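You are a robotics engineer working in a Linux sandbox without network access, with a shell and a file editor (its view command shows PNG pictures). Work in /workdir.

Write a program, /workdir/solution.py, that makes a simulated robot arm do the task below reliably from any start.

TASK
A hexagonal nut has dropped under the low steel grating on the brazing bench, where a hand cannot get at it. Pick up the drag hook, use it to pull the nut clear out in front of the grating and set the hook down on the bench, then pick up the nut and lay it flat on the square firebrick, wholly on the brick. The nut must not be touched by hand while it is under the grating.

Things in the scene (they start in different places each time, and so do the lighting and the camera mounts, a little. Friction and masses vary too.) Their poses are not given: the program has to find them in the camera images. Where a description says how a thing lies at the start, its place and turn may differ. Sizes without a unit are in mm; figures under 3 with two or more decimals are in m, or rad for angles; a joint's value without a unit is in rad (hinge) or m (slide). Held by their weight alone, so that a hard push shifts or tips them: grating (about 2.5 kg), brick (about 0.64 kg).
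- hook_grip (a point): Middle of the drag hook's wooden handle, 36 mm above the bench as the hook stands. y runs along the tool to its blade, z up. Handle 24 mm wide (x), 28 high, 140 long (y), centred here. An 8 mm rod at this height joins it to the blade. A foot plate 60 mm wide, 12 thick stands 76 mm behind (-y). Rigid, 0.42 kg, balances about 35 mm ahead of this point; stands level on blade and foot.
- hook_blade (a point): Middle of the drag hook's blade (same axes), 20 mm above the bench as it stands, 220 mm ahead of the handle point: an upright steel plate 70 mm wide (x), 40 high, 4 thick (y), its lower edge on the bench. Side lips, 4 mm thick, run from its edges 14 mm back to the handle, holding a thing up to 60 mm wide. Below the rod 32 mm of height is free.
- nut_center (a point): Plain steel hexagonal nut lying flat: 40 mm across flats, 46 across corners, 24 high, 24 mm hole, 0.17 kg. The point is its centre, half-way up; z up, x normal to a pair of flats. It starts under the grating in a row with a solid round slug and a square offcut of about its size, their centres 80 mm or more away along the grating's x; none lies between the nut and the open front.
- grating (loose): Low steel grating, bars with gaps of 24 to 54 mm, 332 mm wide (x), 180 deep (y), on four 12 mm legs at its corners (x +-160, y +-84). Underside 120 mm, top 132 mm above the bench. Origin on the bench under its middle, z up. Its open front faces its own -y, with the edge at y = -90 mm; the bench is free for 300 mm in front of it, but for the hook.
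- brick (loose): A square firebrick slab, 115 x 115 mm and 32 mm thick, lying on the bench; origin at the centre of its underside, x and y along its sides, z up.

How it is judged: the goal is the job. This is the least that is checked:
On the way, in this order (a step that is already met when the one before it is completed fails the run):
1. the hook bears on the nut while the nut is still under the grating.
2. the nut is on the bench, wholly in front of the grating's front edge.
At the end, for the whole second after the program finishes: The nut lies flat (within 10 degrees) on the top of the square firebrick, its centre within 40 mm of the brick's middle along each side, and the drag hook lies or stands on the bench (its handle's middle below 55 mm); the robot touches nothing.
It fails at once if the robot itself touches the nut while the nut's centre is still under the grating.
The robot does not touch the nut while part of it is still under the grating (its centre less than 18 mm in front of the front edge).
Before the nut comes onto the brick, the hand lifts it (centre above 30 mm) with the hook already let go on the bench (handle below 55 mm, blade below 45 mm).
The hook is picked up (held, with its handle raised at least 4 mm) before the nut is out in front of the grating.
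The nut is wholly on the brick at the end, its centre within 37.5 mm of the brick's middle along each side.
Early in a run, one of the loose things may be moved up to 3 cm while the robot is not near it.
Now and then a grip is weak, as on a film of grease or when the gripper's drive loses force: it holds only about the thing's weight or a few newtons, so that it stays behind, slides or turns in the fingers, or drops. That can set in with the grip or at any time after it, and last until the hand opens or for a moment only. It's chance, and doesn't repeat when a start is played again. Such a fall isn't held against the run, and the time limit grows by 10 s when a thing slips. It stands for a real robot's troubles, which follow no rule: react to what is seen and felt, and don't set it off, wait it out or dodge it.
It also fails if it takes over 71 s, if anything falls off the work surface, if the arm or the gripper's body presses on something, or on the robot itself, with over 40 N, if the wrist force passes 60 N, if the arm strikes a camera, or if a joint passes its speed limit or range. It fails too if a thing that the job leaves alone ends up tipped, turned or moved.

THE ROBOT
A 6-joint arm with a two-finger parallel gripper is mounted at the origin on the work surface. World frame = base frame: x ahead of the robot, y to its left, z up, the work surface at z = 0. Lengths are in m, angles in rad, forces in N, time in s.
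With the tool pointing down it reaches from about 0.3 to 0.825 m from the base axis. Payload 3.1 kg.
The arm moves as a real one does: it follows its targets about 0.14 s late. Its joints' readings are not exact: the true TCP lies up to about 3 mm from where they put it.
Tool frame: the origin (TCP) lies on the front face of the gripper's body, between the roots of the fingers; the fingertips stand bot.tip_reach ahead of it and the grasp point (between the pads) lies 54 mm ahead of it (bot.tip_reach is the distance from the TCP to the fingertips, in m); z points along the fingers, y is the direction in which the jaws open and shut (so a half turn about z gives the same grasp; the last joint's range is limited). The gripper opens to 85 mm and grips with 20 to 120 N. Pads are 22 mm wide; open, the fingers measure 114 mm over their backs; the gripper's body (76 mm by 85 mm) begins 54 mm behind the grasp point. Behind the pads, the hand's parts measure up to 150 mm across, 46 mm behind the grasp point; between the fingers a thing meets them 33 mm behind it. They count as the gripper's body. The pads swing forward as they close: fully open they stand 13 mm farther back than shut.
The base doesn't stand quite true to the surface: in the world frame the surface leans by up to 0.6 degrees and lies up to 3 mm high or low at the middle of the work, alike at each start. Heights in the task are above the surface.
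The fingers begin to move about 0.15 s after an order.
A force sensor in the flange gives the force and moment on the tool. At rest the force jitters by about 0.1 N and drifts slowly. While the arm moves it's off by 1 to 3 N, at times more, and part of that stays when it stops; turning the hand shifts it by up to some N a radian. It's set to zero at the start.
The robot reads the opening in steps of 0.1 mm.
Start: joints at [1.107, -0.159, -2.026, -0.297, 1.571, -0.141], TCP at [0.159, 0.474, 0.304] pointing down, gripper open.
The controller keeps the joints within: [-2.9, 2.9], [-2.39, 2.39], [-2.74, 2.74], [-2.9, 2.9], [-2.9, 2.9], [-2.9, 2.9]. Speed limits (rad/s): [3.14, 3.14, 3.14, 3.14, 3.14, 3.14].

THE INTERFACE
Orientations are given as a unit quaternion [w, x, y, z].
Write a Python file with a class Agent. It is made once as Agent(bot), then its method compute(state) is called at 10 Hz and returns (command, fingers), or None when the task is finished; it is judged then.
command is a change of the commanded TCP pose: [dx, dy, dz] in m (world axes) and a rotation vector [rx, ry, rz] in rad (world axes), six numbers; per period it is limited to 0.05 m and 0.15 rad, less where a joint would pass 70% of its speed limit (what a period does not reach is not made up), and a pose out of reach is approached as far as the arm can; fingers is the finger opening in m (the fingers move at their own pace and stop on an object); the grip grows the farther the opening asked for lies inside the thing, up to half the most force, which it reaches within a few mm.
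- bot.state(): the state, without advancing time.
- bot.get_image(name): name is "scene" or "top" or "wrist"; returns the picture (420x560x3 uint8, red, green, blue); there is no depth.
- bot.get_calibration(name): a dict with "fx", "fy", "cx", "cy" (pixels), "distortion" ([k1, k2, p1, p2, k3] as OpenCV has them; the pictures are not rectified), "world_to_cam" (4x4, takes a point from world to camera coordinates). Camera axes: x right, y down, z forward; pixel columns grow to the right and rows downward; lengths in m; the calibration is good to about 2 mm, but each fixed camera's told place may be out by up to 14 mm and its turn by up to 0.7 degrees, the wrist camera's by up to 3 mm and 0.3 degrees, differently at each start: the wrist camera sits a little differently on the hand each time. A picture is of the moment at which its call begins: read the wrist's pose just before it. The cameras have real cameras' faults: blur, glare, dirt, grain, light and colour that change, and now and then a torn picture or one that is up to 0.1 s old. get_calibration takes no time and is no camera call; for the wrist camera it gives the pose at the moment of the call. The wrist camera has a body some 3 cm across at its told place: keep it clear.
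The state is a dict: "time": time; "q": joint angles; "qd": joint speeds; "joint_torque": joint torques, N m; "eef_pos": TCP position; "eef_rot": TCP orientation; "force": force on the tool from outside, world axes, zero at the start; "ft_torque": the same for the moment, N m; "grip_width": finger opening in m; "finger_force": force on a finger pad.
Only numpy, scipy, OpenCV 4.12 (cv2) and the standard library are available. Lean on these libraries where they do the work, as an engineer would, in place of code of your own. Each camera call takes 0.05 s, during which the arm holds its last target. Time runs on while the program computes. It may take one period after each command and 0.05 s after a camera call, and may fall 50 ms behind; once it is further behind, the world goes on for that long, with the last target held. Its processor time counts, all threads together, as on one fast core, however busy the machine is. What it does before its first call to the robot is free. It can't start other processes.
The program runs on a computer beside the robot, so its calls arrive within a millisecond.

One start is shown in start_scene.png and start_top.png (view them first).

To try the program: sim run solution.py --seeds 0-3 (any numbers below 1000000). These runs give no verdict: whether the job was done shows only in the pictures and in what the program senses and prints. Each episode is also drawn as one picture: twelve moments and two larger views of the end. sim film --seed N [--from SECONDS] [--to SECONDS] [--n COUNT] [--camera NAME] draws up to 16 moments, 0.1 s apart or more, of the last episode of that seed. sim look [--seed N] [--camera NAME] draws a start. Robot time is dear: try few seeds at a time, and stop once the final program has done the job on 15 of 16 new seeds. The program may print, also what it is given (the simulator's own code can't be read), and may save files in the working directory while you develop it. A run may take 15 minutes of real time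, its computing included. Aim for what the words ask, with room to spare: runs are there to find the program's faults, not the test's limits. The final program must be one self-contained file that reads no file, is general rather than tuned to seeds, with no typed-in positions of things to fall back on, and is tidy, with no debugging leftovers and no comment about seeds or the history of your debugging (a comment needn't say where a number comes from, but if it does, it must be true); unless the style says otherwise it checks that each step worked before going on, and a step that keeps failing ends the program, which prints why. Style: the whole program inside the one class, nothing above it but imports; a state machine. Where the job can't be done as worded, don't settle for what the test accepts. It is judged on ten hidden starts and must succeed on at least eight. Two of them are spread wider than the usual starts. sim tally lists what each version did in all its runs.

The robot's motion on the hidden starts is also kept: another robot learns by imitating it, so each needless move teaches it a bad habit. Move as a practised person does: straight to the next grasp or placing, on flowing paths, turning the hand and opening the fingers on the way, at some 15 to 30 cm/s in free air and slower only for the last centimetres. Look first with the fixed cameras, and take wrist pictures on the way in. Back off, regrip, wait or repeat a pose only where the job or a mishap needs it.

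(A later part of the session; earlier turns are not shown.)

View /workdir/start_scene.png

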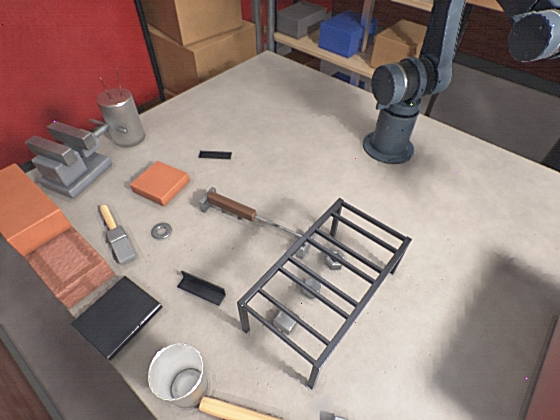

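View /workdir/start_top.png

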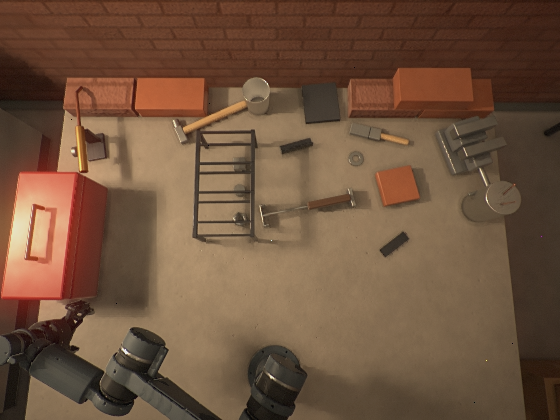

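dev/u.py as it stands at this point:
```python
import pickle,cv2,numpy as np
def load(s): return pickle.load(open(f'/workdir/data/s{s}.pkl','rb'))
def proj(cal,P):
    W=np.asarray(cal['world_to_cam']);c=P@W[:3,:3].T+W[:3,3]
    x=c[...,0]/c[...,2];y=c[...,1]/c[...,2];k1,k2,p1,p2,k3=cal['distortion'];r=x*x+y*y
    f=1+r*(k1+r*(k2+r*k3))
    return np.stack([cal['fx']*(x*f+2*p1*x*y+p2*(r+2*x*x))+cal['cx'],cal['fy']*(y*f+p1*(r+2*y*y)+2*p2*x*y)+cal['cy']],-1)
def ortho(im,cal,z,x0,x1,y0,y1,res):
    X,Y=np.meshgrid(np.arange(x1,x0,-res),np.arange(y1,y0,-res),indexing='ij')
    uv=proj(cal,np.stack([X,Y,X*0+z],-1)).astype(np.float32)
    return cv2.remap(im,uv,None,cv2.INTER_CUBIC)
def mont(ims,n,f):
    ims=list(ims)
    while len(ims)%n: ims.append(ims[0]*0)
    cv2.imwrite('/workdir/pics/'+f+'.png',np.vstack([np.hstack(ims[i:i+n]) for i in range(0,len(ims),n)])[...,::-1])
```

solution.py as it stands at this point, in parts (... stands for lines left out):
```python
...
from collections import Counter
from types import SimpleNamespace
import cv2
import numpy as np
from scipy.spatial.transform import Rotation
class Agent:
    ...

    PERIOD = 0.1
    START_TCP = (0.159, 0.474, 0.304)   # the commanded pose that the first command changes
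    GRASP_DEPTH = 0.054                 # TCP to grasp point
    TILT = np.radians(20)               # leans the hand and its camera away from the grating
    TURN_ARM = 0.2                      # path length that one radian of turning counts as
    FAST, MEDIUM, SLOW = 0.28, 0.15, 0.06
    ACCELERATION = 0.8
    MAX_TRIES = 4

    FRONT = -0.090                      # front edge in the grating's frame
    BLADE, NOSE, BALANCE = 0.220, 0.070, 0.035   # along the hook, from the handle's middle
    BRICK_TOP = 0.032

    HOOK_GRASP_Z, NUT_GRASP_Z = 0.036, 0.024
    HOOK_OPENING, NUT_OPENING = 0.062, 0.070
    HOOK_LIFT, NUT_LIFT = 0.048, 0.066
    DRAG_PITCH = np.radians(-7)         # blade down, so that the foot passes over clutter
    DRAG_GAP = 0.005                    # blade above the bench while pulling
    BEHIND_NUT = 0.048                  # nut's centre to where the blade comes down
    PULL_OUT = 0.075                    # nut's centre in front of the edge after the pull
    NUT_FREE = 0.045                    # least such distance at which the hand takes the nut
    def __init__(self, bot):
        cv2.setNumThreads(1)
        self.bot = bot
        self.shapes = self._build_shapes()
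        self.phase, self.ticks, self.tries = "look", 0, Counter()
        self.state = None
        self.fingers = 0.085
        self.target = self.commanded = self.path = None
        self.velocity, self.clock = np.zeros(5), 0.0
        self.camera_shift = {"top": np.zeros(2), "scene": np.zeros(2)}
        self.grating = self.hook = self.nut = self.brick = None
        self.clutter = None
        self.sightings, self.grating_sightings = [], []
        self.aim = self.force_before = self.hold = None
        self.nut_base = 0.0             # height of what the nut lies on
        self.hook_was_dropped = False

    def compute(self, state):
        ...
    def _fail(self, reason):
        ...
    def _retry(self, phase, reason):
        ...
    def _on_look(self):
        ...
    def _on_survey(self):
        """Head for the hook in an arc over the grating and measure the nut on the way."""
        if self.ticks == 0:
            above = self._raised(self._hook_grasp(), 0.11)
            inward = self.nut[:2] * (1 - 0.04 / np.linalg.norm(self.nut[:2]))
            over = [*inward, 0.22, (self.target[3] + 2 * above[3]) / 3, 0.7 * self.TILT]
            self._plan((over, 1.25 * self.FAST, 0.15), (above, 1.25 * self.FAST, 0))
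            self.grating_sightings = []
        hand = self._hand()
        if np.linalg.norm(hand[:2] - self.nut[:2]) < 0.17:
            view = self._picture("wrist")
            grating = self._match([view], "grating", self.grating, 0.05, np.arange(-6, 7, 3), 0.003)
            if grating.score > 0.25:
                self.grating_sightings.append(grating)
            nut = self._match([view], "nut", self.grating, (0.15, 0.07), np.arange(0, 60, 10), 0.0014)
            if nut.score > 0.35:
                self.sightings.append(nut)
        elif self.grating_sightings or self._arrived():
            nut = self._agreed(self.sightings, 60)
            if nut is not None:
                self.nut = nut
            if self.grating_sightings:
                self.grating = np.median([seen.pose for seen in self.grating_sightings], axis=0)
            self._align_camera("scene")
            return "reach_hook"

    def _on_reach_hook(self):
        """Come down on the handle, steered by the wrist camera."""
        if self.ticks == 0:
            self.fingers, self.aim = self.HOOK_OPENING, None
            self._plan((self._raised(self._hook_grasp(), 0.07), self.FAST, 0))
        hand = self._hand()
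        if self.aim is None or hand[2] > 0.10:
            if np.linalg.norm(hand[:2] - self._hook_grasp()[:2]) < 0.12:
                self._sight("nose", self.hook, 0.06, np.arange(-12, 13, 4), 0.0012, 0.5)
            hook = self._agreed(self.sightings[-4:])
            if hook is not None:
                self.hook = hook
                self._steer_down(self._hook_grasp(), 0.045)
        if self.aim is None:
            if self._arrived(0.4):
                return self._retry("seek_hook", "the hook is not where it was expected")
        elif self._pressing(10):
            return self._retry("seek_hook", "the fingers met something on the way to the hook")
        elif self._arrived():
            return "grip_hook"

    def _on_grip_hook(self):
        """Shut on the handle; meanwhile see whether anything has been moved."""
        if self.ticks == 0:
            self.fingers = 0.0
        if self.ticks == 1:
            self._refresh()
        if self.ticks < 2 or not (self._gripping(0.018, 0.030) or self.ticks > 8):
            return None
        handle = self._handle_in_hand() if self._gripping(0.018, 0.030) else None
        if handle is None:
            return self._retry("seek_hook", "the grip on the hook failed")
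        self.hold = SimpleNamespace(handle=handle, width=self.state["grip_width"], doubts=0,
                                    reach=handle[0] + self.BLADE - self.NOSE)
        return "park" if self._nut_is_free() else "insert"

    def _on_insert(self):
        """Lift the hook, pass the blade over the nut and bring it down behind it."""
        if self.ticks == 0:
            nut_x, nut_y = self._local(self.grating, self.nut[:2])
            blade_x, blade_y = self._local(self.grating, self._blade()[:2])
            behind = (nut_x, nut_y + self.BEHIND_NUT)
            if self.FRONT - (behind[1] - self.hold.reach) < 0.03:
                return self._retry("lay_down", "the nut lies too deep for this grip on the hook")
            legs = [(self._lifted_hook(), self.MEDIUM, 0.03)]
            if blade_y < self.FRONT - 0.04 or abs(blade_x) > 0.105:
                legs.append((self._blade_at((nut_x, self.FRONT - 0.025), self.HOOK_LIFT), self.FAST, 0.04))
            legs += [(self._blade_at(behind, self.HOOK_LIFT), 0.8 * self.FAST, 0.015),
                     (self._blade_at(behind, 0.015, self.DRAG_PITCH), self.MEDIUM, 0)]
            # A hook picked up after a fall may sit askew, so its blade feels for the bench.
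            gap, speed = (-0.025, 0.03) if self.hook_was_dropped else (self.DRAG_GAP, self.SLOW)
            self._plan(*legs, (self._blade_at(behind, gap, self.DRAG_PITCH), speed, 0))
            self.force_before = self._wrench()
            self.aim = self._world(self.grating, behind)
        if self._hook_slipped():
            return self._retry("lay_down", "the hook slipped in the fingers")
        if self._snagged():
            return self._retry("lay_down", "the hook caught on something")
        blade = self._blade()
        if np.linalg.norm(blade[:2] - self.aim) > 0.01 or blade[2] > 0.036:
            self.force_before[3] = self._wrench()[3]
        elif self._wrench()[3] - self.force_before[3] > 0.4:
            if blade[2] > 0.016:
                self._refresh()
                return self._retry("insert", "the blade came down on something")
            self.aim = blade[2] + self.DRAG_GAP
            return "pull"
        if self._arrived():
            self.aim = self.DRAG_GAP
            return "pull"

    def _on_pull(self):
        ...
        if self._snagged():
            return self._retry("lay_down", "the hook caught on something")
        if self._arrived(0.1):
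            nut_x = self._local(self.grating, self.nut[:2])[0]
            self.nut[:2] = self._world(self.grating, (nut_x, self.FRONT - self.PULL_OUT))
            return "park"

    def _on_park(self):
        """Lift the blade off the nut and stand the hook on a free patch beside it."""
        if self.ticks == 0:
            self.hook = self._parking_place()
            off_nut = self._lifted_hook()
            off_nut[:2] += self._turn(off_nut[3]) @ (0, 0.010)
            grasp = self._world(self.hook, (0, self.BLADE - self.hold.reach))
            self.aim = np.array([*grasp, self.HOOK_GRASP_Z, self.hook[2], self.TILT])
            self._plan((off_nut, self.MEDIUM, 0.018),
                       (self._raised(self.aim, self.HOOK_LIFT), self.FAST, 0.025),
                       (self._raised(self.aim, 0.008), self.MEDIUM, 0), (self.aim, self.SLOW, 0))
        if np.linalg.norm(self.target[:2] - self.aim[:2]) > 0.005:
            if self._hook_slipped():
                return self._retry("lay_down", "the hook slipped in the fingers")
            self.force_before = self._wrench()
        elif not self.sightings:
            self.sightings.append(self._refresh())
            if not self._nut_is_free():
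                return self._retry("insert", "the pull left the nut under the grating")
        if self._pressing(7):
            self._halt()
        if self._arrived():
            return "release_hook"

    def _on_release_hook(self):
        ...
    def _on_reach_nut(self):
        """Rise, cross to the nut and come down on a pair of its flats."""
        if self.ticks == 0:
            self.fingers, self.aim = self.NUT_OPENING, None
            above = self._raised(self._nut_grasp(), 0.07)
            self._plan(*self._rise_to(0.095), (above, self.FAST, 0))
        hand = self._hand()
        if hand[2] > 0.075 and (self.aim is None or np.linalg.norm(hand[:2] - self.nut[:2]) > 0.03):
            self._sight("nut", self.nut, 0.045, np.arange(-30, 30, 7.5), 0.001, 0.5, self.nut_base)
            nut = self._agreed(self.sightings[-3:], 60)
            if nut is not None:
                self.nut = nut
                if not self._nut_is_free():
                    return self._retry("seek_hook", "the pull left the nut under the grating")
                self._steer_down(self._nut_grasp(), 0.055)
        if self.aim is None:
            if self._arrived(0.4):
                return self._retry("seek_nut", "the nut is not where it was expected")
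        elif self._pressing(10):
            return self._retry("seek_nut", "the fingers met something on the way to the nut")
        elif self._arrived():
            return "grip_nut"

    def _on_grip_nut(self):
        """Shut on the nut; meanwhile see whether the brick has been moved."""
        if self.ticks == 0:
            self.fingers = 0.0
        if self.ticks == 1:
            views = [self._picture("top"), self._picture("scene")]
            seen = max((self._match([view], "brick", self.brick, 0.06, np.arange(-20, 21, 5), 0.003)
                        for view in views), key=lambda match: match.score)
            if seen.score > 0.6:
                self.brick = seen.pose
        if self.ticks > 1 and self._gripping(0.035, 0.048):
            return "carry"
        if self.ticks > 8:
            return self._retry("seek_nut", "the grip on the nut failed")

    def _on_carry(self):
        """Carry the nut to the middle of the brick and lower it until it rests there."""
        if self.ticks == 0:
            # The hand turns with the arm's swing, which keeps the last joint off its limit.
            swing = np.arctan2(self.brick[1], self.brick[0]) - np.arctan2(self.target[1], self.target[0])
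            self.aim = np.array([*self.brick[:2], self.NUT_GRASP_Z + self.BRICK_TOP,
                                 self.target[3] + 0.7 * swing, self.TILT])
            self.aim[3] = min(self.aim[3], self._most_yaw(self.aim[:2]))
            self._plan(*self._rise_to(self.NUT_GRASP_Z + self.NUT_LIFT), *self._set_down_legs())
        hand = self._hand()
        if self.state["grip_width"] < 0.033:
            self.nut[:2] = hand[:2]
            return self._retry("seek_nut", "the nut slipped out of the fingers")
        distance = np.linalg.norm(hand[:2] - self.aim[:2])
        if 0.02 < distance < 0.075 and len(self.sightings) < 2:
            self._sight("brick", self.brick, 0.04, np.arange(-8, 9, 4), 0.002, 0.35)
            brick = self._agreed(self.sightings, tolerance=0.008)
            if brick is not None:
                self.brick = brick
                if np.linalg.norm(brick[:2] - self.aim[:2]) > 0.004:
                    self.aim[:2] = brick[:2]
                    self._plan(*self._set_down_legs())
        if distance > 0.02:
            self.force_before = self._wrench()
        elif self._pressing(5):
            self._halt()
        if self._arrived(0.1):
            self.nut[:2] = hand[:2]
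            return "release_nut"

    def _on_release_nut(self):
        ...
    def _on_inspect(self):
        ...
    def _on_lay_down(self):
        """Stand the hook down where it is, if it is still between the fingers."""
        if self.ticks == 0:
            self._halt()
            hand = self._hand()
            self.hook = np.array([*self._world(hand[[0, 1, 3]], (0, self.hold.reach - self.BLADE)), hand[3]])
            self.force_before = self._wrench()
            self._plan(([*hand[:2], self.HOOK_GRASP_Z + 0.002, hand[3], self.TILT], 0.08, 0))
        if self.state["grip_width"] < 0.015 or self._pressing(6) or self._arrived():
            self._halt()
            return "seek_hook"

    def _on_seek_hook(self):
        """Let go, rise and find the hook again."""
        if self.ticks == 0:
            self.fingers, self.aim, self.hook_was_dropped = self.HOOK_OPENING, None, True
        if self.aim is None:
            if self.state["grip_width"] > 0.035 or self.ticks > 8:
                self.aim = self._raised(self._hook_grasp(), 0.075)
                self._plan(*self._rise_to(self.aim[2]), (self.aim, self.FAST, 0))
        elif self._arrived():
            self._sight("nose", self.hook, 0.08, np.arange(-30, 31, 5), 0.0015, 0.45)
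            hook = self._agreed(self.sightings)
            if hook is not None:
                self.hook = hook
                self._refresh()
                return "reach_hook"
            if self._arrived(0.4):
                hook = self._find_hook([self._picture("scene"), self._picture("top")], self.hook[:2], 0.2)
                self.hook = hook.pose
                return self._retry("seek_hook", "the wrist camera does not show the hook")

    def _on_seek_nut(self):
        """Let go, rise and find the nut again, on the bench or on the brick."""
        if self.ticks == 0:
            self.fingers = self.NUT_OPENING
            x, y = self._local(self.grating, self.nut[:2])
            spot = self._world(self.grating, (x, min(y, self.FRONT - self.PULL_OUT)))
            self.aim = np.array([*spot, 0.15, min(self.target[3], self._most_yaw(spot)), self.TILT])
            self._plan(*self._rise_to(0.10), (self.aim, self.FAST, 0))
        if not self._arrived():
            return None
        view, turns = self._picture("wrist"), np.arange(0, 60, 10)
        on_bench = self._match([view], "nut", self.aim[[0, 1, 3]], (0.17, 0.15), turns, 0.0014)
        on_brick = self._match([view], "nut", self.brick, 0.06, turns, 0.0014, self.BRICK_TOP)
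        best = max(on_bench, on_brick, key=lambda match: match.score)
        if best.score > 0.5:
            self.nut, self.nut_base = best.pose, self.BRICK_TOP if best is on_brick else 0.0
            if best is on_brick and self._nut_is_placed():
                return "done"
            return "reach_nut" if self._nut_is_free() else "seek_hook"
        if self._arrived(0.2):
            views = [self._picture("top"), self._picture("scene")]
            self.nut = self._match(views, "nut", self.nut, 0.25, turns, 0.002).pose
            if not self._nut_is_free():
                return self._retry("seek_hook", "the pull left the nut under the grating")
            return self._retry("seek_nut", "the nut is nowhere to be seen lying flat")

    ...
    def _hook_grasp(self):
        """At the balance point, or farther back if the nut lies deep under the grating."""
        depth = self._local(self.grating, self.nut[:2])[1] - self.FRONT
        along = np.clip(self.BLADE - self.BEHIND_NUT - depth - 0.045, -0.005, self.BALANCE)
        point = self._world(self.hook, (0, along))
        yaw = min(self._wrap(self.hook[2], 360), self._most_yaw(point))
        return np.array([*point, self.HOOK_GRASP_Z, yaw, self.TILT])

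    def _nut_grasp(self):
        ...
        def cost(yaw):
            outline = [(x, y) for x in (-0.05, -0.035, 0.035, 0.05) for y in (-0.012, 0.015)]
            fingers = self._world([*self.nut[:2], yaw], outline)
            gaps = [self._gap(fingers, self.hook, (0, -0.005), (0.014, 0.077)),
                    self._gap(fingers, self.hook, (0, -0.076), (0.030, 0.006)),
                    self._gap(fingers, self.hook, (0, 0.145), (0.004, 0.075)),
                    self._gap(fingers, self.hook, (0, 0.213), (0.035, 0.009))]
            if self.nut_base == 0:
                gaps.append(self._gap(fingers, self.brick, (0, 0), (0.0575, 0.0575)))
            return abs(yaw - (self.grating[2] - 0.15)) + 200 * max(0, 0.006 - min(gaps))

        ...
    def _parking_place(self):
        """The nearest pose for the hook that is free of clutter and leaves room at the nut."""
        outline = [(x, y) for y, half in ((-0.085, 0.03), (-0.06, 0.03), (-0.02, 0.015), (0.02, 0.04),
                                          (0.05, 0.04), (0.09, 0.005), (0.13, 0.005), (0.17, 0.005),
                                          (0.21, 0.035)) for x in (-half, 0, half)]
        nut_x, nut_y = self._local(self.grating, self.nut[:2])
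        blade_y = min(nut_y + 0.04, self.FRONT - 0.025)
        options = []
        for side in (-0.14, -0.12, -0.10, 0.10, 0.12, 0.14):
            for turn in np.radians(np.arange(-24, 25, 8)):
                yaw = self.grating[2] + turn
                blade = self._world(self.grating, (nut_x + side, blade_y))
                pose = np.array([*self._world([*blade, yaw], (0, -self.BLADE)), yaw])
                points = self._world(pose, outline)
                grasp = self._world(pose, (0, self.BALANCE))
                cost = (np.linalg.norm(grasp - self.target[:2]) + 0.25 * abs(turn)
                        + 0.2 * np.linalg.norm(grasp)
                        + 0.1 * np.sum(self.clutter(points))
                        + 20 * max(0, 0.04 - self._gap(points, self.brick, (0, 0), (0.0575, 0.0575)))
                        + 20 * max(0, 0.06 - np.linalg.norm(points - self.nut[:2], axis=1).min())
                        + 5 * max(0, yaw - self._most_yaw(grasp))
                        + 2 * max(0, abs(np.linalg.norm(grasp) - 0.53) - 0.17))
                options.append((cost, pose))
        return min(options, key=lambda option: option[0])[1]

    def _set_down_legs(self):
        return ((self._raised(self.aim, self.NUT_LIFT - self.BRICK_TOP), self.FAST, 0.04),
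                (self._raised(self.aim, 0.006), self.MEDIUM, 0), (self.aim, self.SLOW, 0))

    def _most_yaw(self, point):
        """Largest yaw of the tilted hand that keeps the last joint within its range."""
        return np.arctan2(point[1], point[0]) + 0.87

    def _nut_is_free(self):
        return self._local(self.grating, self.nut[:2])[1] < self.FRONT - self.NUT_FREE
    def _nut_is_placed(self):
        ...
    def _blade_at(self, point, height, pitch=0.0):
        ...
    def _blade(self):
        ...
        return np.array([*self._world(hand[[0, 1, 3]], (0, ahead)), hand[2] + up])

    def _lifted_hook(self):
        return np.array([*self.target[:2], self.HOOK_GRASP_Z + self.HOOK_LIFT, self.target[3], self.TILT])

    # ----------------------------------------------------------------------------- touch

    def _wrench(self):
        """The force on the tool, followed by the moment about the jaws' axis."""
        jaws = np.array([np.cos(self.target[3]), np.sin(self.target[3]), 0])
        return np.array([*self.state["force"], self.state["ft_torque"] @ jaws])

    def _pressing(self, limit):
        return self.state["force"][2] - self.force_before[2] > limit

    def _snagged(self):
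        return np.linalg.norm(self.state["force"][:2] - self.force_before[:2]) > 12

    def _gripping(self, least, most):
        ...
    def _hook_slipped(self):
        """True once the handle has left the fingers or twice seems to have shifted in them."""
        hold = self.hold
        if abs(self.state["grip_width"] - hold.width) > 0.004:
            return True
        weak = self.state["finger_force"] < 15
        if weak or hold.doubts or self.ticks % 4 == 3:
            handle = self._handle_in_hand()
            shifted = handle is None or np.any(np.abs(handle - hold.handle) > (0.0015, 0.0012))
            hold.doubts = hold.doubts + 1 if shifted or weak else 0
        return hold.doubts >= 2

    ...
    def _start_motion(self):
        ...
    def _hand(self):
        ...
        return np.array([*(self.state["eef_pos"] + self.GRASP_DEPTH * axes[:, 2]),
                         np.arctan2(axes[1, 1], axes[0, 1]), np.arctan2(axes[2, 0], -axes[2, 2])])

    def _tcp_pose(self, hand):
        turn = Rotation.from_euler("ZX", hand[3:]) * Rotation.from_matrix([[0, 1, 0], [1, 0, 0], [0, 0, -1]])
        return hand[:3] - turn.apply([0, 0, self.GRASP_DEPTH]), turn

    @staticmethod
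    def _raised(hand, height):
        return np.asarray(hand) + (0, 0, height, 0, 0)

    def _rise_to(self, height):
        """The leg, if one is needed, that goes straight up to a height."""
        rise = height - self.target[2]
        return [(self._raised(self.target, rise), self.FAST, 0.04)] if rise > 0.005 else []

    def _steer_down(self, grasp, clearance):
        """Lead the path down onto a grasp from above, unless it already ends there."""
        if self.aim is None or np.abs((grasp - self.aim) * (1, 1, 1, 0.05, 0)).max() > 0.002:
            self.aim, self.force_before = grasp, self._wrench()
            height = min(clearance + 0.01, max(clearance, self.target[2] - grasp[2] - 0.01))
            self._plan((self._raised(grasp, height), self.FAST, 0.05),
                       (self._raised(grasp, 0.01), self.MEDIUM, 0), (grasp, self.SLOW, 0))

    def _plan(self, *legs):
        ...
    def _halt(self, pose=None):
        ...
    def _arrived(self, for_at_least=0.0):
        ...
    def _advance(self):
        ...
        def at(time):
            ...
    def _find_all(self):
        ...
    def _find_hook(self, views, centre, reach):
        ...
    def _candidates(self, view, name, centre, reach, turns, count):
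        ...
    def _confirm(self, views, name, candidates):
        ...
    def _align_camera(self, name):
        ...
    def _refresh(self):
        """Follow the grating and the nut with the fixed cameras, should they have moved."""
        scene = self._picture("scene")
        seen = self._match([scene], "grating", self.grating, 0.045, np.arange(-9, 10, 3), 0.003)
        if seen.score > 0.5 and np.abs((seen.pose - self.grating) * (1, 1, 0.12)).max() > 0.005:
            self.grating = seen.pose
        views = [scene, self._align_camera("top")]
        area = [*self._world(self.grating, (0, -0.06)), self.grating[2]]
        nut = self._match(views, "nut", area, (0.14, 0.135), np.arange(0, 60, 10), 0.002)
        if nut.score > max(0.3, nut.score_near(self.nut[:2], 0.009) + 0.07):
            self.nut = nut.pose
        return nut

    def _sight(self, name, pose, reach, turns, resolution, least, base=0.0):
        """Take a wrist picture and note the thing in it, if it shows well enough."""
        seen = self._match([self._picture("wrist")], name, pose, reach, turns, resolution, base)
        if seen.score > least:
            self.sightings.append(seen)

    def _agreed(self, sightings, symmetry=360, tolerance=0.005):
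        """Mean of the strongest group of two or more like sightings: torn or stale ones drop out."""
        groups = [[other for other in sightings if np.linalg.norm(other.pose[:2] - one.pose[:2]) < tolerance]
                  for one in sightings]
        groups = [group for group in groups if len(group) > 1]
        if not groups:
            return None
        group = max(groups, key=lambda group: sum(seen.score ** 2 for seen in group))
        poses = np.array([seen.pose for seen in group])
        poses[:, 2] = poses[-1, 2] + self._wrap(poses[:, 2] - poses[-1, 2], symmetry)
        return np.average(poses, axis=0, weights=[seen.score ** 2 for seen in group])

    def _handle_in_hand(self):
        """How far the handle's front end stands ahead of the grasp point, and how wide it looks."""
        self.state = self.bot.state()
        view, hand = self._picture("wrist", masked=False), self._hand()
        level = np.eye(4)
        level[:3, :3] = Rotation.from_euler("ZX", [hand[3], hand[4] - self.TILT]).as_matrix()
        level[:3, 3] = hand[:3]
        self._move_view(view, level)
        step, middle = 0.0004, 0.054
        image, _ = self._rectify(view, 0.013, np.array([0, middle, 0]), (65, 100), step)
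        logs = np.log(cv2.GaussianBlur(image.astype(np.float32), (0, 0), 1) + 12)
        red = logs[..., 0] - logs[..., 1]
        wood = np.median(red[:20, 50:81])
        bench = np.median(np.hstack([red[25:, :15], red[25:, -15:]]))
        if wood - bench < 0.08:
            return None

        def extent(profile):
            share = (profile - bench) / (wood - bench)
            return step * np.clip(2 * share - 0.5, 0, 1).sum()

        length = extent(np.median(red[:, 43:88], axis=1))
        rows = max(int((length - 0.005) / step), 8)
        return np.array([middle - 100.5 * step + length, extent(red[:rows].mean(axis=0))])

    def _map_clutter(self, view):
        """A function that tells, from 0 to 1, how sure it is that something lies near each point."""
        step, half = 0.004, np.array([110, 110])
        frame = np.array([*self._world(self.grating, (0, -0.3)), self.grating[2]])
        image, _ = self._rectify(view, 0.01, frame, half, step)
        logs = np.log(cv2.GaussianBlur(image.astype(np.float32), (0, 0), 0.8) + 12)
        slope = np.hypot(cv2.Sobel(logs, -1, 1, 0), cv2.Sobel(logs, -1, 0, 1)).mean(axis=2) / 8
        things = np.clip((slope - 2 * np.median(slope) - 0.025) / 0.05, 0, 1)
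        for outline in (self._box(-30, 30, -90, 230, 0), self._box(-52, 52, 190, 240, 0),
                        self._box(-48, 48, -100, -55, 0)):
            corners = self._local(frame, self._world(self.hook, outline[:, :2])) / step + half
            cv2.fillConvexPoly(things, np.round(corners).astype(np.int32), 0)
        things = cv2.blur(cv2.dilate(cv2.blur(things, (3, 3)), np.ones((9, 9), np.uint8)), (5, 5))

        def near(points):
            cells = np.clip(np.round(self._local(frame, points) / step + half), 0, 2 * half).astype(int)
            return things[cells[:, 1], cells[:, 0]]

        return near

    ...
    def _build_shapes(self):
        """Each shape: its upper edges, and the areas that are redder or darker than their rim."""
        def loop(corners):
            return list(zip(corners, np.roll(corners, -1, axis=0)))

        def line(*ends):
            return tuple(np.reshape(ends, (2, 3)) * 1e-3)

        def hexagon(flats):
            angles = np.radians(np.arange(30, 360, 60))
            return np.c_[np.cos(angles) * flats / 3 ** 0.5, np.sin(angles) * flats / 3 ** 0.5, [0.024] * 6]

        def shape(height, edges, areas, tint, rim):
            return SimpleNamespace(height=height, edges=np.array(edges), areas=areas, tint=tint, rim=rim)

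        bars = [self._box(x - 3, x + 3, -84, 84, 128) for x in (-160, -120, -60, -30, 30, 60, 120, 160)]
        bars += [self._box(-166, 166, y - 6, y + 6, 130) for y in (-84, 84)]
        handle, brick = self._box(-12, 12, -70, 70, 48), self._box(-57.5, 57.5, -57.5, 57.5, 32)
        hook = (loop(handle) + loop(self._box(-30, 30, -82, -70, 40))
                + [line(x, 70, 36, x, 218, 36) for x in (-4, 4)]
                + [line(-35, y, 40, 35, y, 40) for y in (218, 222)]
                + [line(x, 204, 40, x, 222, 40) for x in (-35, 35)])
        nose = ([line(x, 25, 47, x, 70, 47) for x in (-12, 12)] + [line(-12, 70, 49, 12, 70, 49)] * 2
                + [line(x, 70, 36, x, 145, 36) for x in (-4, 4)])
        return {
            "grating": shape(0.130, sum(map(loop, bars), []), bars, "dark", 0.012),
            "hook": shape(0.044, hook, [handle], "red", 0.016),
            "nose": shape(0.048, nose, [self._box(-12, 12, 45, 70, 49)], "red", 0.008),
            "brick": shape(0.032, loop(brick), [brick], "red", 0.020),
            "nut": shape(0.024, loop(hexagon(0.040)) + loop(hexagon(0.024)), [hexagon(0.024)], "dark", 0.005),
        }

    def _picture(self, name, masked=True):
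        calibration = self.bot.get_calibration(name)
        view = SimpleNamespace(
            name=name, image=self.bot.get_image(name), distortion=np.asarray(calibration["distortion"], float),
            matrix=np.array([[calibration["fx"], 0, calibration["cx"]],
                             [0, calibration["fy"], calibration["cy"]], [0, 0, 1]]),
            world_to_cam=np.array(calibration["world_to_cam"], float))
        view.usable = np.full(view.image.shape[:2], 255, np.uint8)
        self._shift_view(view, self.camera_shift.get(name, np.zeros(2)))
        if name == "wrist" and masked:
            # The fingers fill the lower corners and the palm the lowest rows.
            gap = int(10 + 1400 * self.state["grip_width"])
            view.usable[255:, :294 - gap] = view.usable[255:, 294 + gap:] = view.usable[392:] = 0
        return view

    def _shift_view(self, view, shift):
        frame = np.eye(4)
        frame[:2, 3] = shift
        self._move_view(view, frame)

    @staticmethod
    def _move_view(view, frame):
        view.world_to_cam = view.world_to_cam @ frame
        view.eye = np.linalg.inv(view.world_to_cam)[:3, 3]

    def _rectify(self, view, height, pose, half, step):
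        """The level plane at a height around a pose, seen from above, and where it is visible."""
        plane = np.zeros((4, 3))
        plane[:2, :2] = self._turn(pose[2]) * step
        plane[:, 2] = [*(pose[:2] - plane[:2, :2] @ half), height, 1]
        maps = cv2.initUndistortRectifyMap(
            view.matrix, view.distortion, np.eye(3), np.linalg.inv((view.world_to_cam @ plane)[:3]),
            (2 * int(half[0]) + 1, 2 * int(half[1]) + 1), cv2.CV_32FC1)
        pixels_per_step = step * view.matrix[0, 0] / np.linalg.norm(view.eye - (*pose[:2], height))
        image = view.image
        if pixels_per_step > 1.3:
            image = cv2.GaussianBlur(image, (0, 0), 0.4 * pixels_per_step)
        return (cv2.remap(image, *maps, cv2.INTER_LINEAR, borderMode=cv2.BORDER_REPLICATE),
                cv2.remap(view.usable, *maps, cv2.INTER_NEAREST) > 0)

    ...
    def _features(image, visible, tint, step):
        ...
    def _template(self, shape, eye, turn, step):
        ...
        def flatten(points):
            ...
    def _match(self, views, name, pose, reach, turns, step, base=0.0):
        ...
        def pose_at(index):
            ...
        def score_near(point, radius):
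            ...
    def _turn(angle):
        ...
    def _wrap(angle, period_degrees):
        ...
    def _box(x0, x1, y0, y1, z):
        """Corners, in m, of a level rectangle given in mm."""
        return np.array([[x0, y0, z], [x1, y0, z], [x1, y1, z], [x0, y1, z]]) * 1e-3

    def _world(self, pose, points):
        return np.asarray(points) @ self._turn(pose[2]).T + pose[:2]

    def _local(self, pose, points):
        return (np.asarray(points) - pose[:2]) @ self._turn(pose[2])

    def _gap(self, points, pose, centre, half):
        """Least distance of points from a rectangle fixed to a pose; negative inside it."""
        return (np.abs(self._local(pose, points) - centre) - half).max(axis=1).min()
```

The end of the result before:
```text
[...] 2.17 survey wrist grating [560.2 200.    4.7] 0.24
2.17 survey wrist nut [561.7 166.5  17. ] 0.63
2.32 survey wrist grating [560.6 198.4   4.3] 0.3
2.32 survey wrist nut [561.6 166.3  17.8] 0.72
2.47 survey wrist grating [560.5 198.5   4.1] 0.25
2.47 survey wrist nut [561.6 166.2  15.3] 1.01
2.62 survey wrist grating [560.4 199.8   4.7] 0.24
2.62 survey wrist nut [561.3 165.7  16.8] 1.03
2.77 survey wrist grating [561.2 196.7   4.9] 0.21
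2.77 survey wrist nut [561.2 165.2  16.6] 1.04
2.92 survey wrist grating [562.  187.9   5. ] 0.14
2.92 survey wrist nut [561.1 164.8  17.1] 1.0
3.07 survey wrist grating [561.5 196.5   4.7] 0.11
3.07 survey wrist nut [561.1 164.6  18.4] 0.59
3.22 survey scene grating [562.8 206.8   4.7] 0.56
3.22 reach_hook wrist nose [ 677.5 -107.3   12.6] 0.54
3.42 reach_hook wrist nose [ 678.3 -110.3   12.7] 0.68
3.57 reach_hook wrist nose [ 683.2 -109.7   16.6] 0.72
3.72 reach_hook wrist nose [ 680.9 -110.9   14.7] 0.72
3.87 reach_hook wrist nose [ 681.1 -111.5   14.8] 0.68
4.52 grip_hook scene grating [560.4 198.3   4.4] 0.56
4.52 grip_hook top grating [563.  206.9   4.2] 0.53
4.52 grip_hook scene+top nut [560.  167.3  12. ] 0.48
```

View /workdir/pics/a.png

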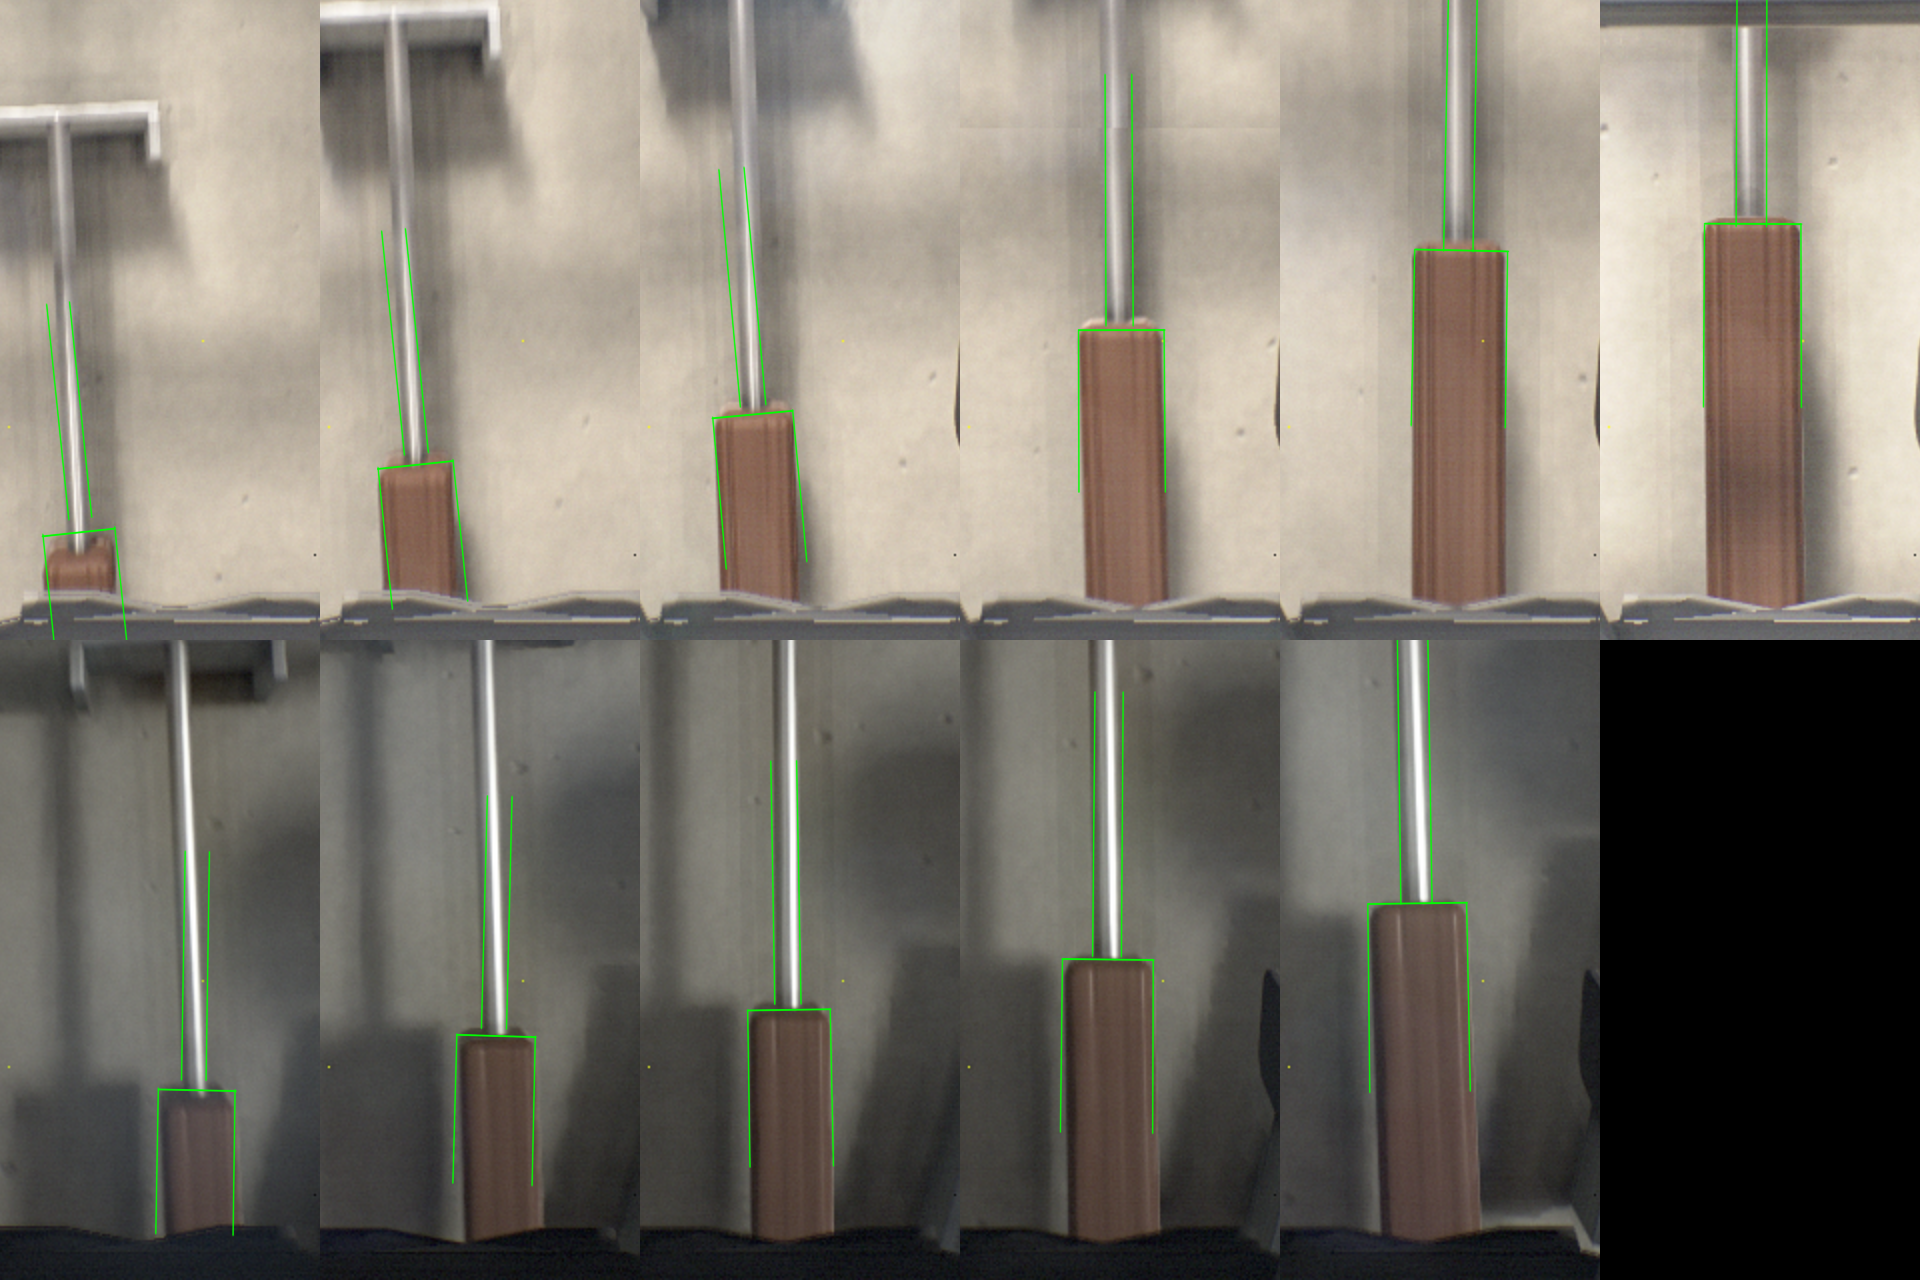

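```bash
cd /workdir; cat > dev/ed.py <<'E'
class Ed:
    def __init__(s): s.s=open('/workdir/solution.py').read()
    def rep(s,a,b):
        assert s.s.count(a)==1,(s.s.count(a),a); s.s=s.s.replace(a,b)
    def span(s,a,z,b):
        assert s.s.count(a)==1,a
        i=s.s.index(a);j=s.s.index(z,i+len(a));s.s=s.s[:i]+b+s.s[j:]
    def save(s): open('/workdir/solution.py','w').write(s.s)
E
cat > /tmp/e1.py <<'E'
import sys;sys.path.insert(0,'/workdir/dev');from ed import Ed
e=Ed()
e.rep('ACCELERATION = 0.8','ACCELERATION = 0.65')
e.rep('''        self.hook_was_dropped = False
''','''        self.drag_height = self.DRAG_GAP
        self.overreach = 0.0            # added to BEHIND_NUT after the blade has landed on the nut
        self.hook_was_dropped = self.nut_is_hooked = False
''')
e.span('''            if grating.score > 0.25:''','''    def _on_grip_hook''','''            if grating.score > 0.12:
                self.grating_sightings.append(grating)
            nut = self._match([view], "nut", self.grating, (0.15, 0.07), np.arange(0, 60, 10), 0.0014)
            if nut.score > 0.35:
                self.sightings.append(nut)
        elif self.grating_sightings or self._arrived():
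            grating, nut = self._agreed(self.grating_sightings), self._agreed(self.sightings, 60)
            if grating is not None:
                self.nut[:2] = self._world(grating, self._local(self.grating, self.nut[:2]))
                self.grating = grating
            if nut is not None:
                self.nut = nut
            self._align_camera("scene")
            return "reach_hook"

    def _on_reach_hook(self):
        """Come down on the handle, steered by the wrist camera."""
        if self.ticks == 0:
            self.fingers, self.aim = self.HOOK_OPENING, None
            self._plan((self._raised(self._hook_grasp(), 0.05), self.FAST, 0))
        hand = self._hand()
        near = np.linalg.norm(hand[:2] - self._hook_grasp()[:2]) < 0.11
        if near and (self.aim is None or hand[2] > 0.115):
            if self._sight_hook(0.05, np.arange(-10, 11, 2.5)):
                self._steer_down(self._hook_grasp(), 0.045)
        if self.aim is None:
            if self._arrived(0.4):
                return self._retry("seek_hook", "the hook is not where it was expected")
        elif self._pressing(10):
            return self._retry("seek_hook", "the fingers met something on the way to the hook")
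        elif self._arrived():
            return "grip_hook"

''')
e.span('''        if self.ticks == 1:
            self._refresh()''','''    def _on_park''','''        if self.ticks == 1 and not self.hook_was_dropped:
            self._refresh()
        if self.ticks < 2 or not (self._gripping(0.018, 0.030) or self.ticks > 8):
            return None
        if not (self._gripping(0.018, 0.030) and self._note_hold()):
            return self._retry("seek_hook", "the grip on the hook failed")
        if self.nut_is_hooked:
            self.drag_height = self.DRAG_GAP
            return "pull"
        return "park" if self._nut_is_free() else "insert"

    def _on_insert(self):
        """Lift the hook, pass the blade over the nut and bring it down behind it."""
        if self.ticks == 0:
            nut_x, nut_y = self._local(self.grating, self.nut[:2])
            blade_x, blade_y = self._local(self.grating, self._blade()[:2])
            behind = (nut_x, nut_y + self.BEHIND_NUT + self.overreach)
            if self.FRONT - (behind[1] - self.hold.reach) < 0.03:
                return self._retry("lay_down", "the nut lies too deep for this grip on the hook")
            legs = [(self._lifted_hook(), self.MEDIUM, 0.03)]
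            if blade_y < self.FRONT - 0.04 or abs(blade_x) > 0.11:
                legs.append((self._blade_at((nut_x, self.FRONT - 0.025), self.HOOK_LIFT), self.FAST, 0.04))
            legs += [(self._blade_at(behind, self.HOOK_LIFT), 0.75 * self.FAST, 0.015),
                     (self._blade_at(behind, 0.015, self.DRAG_PITCH), 0.08, 0)]
            # A hook picked up after a fall may sit askew, so its blade feels for the bench.
            gap, speed = (-0.025, 0.03) if self.hook_was_dropped else (self.DRAG_GAP, self.SLOW)
            self._plan(*legs, (self._blade_at(behind, gap, self.DRAG_PITCH), speed, 0))
            self.force_before, self.moments = self.state["force"], []
            self.aim = self._world(self.grating, behind)
        if self._hook_slipped():
            return self._retry("lay_down", "the hook slipped in the fingers")
        if self._snagged():
            return self._retry("lay_down", "the hook caught on something")
        blade = self._blade()
        if self._blade_touches() and np.linalg.norm(blade[:2] - self.aim) < 0.015:
            self._halt()
            if blade[2] > 0.012:
                self.overreach += 0.015
                return self._retry("insert", "the blade came down on something")
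            self.drag_height = blade[2] + self.DRAG_GAP
            return "pull"
        if self._arrived():
            self.drag_height = self.DRAG_GAP
            return "pull"

    def _on_pull(self):
        """Draw the nut straight out through the open front, gently until the blade has met it."""
        if self.ticks == 0:
            self.nut_is_hooked, self.force_before = True, self.state["force"]
            nut_x, nut_y = self._local(self.grating, self.nut[:2])
            blade_y = self._local(self.grating, self._blade()[:2])[1]
            end = min(self.FRONT - self.PULL_OUT + 0.023, blade_y)
            stops = ((blade_y - 0.008, 0.08), (min(nut_y + 0.018, blade_y - 0.012), 0.08))
            stops = [stop for stop in stops if stop[0] > end] + [(end, self.MEDIUM)]
            self._plan(*[(self._blade_at((nut_x, y), self.drag_height, self.DRAG_PITCH), speed, 0.005)
                         for y, speed in stops])
            self.aim = self._world(self.grating, (nut_x, end - 0.023))
        if self._hook_slipped():
            return self._retry("lay_down", "the hook slipped in the fingers")
        if self._snagged():
            return self._retry("lay_down", "the hook caught on something")
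        if self._arrived(0.1):
            self.nut[:2], self.nut_is_hooked = self.aim, False
            return "park"

''')
e.span('''        if np.linalg.norm(self.target[:2] - self.aim[:2]) > 0.005:''','''        if self._pressing(7)''','''        if np.linalg.norm(self.target[:2] - self.aim[:2]) > 0.005 or self.ticks == 0:
            self.force_before, self.pull_is_checked = self.state["force"], False
            if self._hook_slipped():
                return self._retry("lay_down", "the hook slipped in the fingers")
        elif not self.pull_is_checked:
            self.pull_is_checked = True
            self._refresh()
            if not self._nut_is_free():
                self.hook_was_dropped = True
                return self._retry("insert", "the pull left the nut under the grating")
''')
e.rep('''        if hand[2] > 0.075 and (self.aim is None or np.linalg.norm(hand[:2] - self.nut[:2]) > 0.03):''',
'''        if hand[2] > 0.07 and self.aim is None:''')
e.span('''            views = [self._picture("top"), self._picture("scene")]
            seen = max(''','''        if self.ticks > 1 and self._gripping(0.035''','''            seen = [self._match([self._picture(name)], "brick", self.brick, 0.055, np.arange(-20, 21, 5), 0.003)
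                    for name in ("top", "scene")]
            poses = [brick.pose for brick in seen if brick.score > 0.6]
            if poses:
                self.brick = np.mean(poses, axis=0)
''')
e.rep('''            self._plan(*self._rise_to(self.NUT_GRASP_Z + self.NUT_LIFT), *self._set_down_legs())
''','''            self._plan(*self._rise_to(self.NUT_GRASP_Z + self.NUT_LIFT),
                       (self._raised(self.aim, self.NUT_LIFT - self.BRICK_TOP), self.FAST, 0.04),
                       (self._raised(self.aim, 0.006), self.MEDIUM, 0), (self.aim, self.SLOW, 0))
''')
e.span('''        distance = np.linalg.norm(hand[:2] - self.aim[:2])''','''        elif self._pressing(5)''','''        if np.linalg.norm(hand[:2] - self.aim[:2]) > 0.02 or self.ticks == 0:
            self.force_before = self.state["force"]
''')
e.span('''    def _set_down_legs''','''    def _most_yaw''','')
e.rep('''            self._halt()
            hand = self._hand()
            self.hook = np''','''            hand = self._hand()
            self._halt()
            self.hook = np''')
e.rep('''            self.force_before = self._wrench()
            self._plan(([*hand''','''            self.force_before = self.state["force"]
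            self._plan(([*hand''')
e.span('''            self._sight("nose", self.hook, 0.08''','''            if self._arrived(0.4):
                hook = self._find_hook''','''            if self._sight_hook(0.08, np.arange(-28, 29, 4)):
                out_of_the_way = self._hook_gap([self.nut[:2]]) > 0.045
                return "reach_nut" if self._nut_is_free() and out_of_the_way else "reach_hook"
''')
e.rep("self.BLADE - self.BEHIND_NUT - depth - 0.045","self.BLADE - self.BEHIND_NUT - self.overreach - depth - 0.045")
e.span('''            gaps = [self._gap(fingers, self.hook, (0, -0.005)''','''            if self.nut_base == 0''','''            gaps = [self._hook_gap(fingers)]
''')
e.rep('''    def _most_yaw''','''    def _hook_gap(self, points):
        """Least distance of points from the hook's handle, foot, rod and blade."""
        parts = ((0.0, (0.012, 0.070)), (-0.076, (0.030, 0.006)), (0.145, (0.004, 0.075)), (0.213, (0.035, 0.009)))
        return min(self._gap(points, self.hook, (0, along), half) for along, half in parts)

    def _most_yaw''')
e.span('''    def _wrench(self):''','''    def _pressing''','''    def _blade_touches(self):
        """True when the moment about the jaws' axis stays well above what the hook alone gives."""
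        self.moments.append(self.state["ft_torque"][:2] @ self._turn(self.target[3])[:, 0])
        return len(self.moments) > 6 and min(self.moments[-2:]) > np.median(self.moments[3:]) + 0.5

''')
e.rep('''self.state["force"][:2] - self.force_before[:2]''','''(self.state["force"] - self.force_before)[:2]''')
e.span('''        if weak or hold.doubts or self.ticks % 4 == 3:''','''        return hold.doubts >= 2''','''        hand = self._hand()
        nose = self._world(hand[[0, 1, 3]], (0, hold.reach - self.BLADE + self.NOSE))
        in_view = self._local(self.grating, nose)[1] < self.FRONT - 0.012
        if weak:
            hold.doubts += 1
        elif in_view and (hold.doubts or self.ticks % 4 == 3):
            hold.doubts = hold.doubts + 1 if np.any(np.abs(self._handle_shift()) > 0.0015) else 0
''')
e.rep("self.aim, self.force_before = grasp, self._wrench()",'self.aim, self.force_before = grasp, self.state["force"]')
e.rep('''        if seen.score > 0.5 and np.abs((seen.pose - self.grating) * (1, 1, 0.12)).max() > 0.005:''',
'''        if seen.score > 0.4 and np.abs((seen.pose - self.grating) * (1, 1, 0.12)).max() > 0.005:''')
e.rep('''max(0.3, nut.score_near(self.nut[:2], 0.009) + 0.07):
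            self.nut = nut.pose
        return nut
''','''max(0.33, nut.score_near(self.nut[:2], 0.009) + 0.1):
            self.nut = nut.pose
''')
e.rep('''    def _agreed(self''','''    def _sight_hook(self, reach, turns):
        """Look for the handle's front end; True once two wrist pictures agree on the hook's pose."""
        self._sight("nose", self._along(self.hook, self.NOSE), reach, turns, 0.0012, 0.45)
        nose = self._agreed(self.sightings[-3:], tolerance=0.007)
        if nose is not None:
            self.hook = self._along(nose, -self.NOSE)
        return nose is not None

    def _agreed(self''')
e.span('''    def _handle_in_hand''','''    def _map_clutter''','''    def _note_hold(self):
        """Measure where the handle sits in the shut fingers, and remember how it looks there."""
        view, hand = self._picture("wrist"), self._hand()[[0, 1, 3]]
        nose = self._match([view], "nose", self._along(hand, 0.05), (0.008, 0.04), np.arange(-2, 3), 0.0008)
        self.hold = SimpleNamespace(view=view, nose=nose.pose, width=self.state["grip_width"], doubts=0,
                                    reach=self._local(hand, nose.pose[:2])[1] + self.BLADE - self.NOSE)
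        self.hold.corners = self._handle_corners(margin=0)
        return nose.score > 0.35

    def _handle_corners(self, margin):
        """Edge features around the two front corners of the held handle."""
        step, patches = 0.0004, []
        for side in (-0.011, 0.011):
            centre = np.array([*self._world(self.hold.nose, (side, -0.005)), self.hold.nose[2]])
            image, visible = self._rectify(self.hold.view, 0.049, centre, np.array([24, 32]), step)
            trim = 10 - margin
            channels = np.dstack(self._features(image, np.ones_like(visible), "red", step)[:2])
            patches.append(channels[trim:len(channels) - trim, trim:channels.shape[1] - trim])
        return patches

    def _handle_shift(self):
        """How far the handle's front end has moved in the hand, and how much narrower it looks."""
        self.hold.view.image = self.bot.get_image("wrist")
        shifts = []
        for now, before in zip(self._handle_corners(margin=10), self.hold.corners):
            _, likeness, _, place = cv2.minMaxLoc(cv2.matchTemplate(now, before, cv2.TM_CCORR_NORMED))
            if likeness < 0.4:
                return np.array([np.inf, np.inf])
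            shifts.append(0.0004 * (np.array(place) - 10))
        left, right = shifts
        return np.array([(left[1] + right[1]) / 2, left[0] - right[0]])

''')
e.span('''        nose = ([line(x, 25''','''        return {''','''        nose = ([line(x, -45, 46, x, 0, 46) for x in (-12, 12)] + [line(-12, 0, 48, 12, 0, 48)] * 2
                + [line(x, 0, 36, x, 70, 36) for x in (-4, 4)])
''')
e.rep("[self._box(-12, 12, 45, 70, 49)]","[self._box(-12, 12, -25, 0, 48)]")
e.rep("def _picture(self, name, masked=True)","def _picture(self, name)")
e.rep(' and masked:',':')
e.span('''    def _shift_view''','''    def _rectify''','''    @staticmethod
    def _shift_view(view, shift):
        view.world_to_cam[:3, 3] += view.world_to_cam[:3, :2] @ shift
        view.eye = np.linalg.inv(view.world_to_cam)[:3, 3]

''')
e.rep('''    def _local(self''','''    def _along(self, pose, distance):
        return np.array([*self._world(pose, (0, distance)), pose[2]])

    def _local(self''')
e.rep('''self.hook = np.array([*self._world(hand[[0, 1, 3]], (0, self.hold.reach - self.BLADE)), hand[3]])''','''self.hook = self._along(hand[[0, 1, 3]], self.hold.reach - self.BLADE)''')
e.rep('''pose = np.array([*self._world([*blade, yaw], (0, -self.BLADE)), yaw])''','''pose = self._along([*blade, yaw], -self.BLADE)''')
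e.rep('''area = [*self._world(self.grating, (0, -0.06)), self.grating[2]]''','area = self._along(self.grating, -0.06)')
e.rep('''frame = np.array([*self._world(self.grating, (0, -0.3)), self.grating[2]])''','frame = self._along(self.grating, -0.3)')
e.rep("self.sightings, self.grating_sightings = [], []","self.sightings, self.grating_sightings, self.moments = [], [], []")
e.rep("self.hook_was_dropped = self.nut_is_hooked = False","self.hook_was_dropped = self.nut_is_hooked = self.pull_is_checked = False")
e.save()
E
python3 /tmp/e1.py; sed -i 's/_handle_in_hand/_handle_shift/g' dev/tail.py
cat > dev/t6.py <<'E'
import sys;sys.path.insert(0,'/workdir')
from u import *;from solution import Agent;import time
np.set_printoptions(precision=1,suppress=True,linewidth=200);K=[1e3,1e3,57.3]
class Bot:
    def __init__(s,p): s.p=p
    def get_image(s,n): return s.p[3]
    def get_calibration(s,n): return s.p[2]
for f in sys.argv[1:]:
    pics=pickle.load(open(f'/workdir/data/{f}.pkl','rb'))[1];a=Agent(None);held=False;print('\n',f)
    for p in pics:
        if p[0]!='wrist': continue
        a.bot=Bot(p);a.state=p[1]
        if not(p[1]['finger_force']>15 and p[1]['grip_width']<.03): held=False;continue
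        if not held: print('\n hold',a._note_hold(),'%.1f'%(a.hold.reach*1e3),end=' ');held=True
        else: print(a._handle_shift()*1e3,end='')
E
python3 dev/t6.py p0 p2 L0 L1
```

```text

 p0

 hold True 185.5 [0. 0.][0. 0.][0. 0.][0. 0.][0. 0.][0. 0.]
 p2

 hold True 187.0 [0. 0.][0. 0.][0. 0.][0. 0.][0. 0.][ 0.  -0.4]
 L0

 hold True 186.6 [0. 0.][0. 0.][0. 0.][0. 0.][0. 0.]
 hold True 185.5 [0. 0.][0. 0.][0. 0.]
 hold True 185.7 [0. 0.][0. 0.][0. 0.]
 hold True 185.8 [0. 0.][0. 0.][-0.2  0. ][-0.2  0. ]
 L1

 hold True 178.8 [0. 0.][0. 0.][0. 0.][0. 0.][0. 0.][0. 0.][0. 0.][0. 0.][0. 0.][0. 0.]
```

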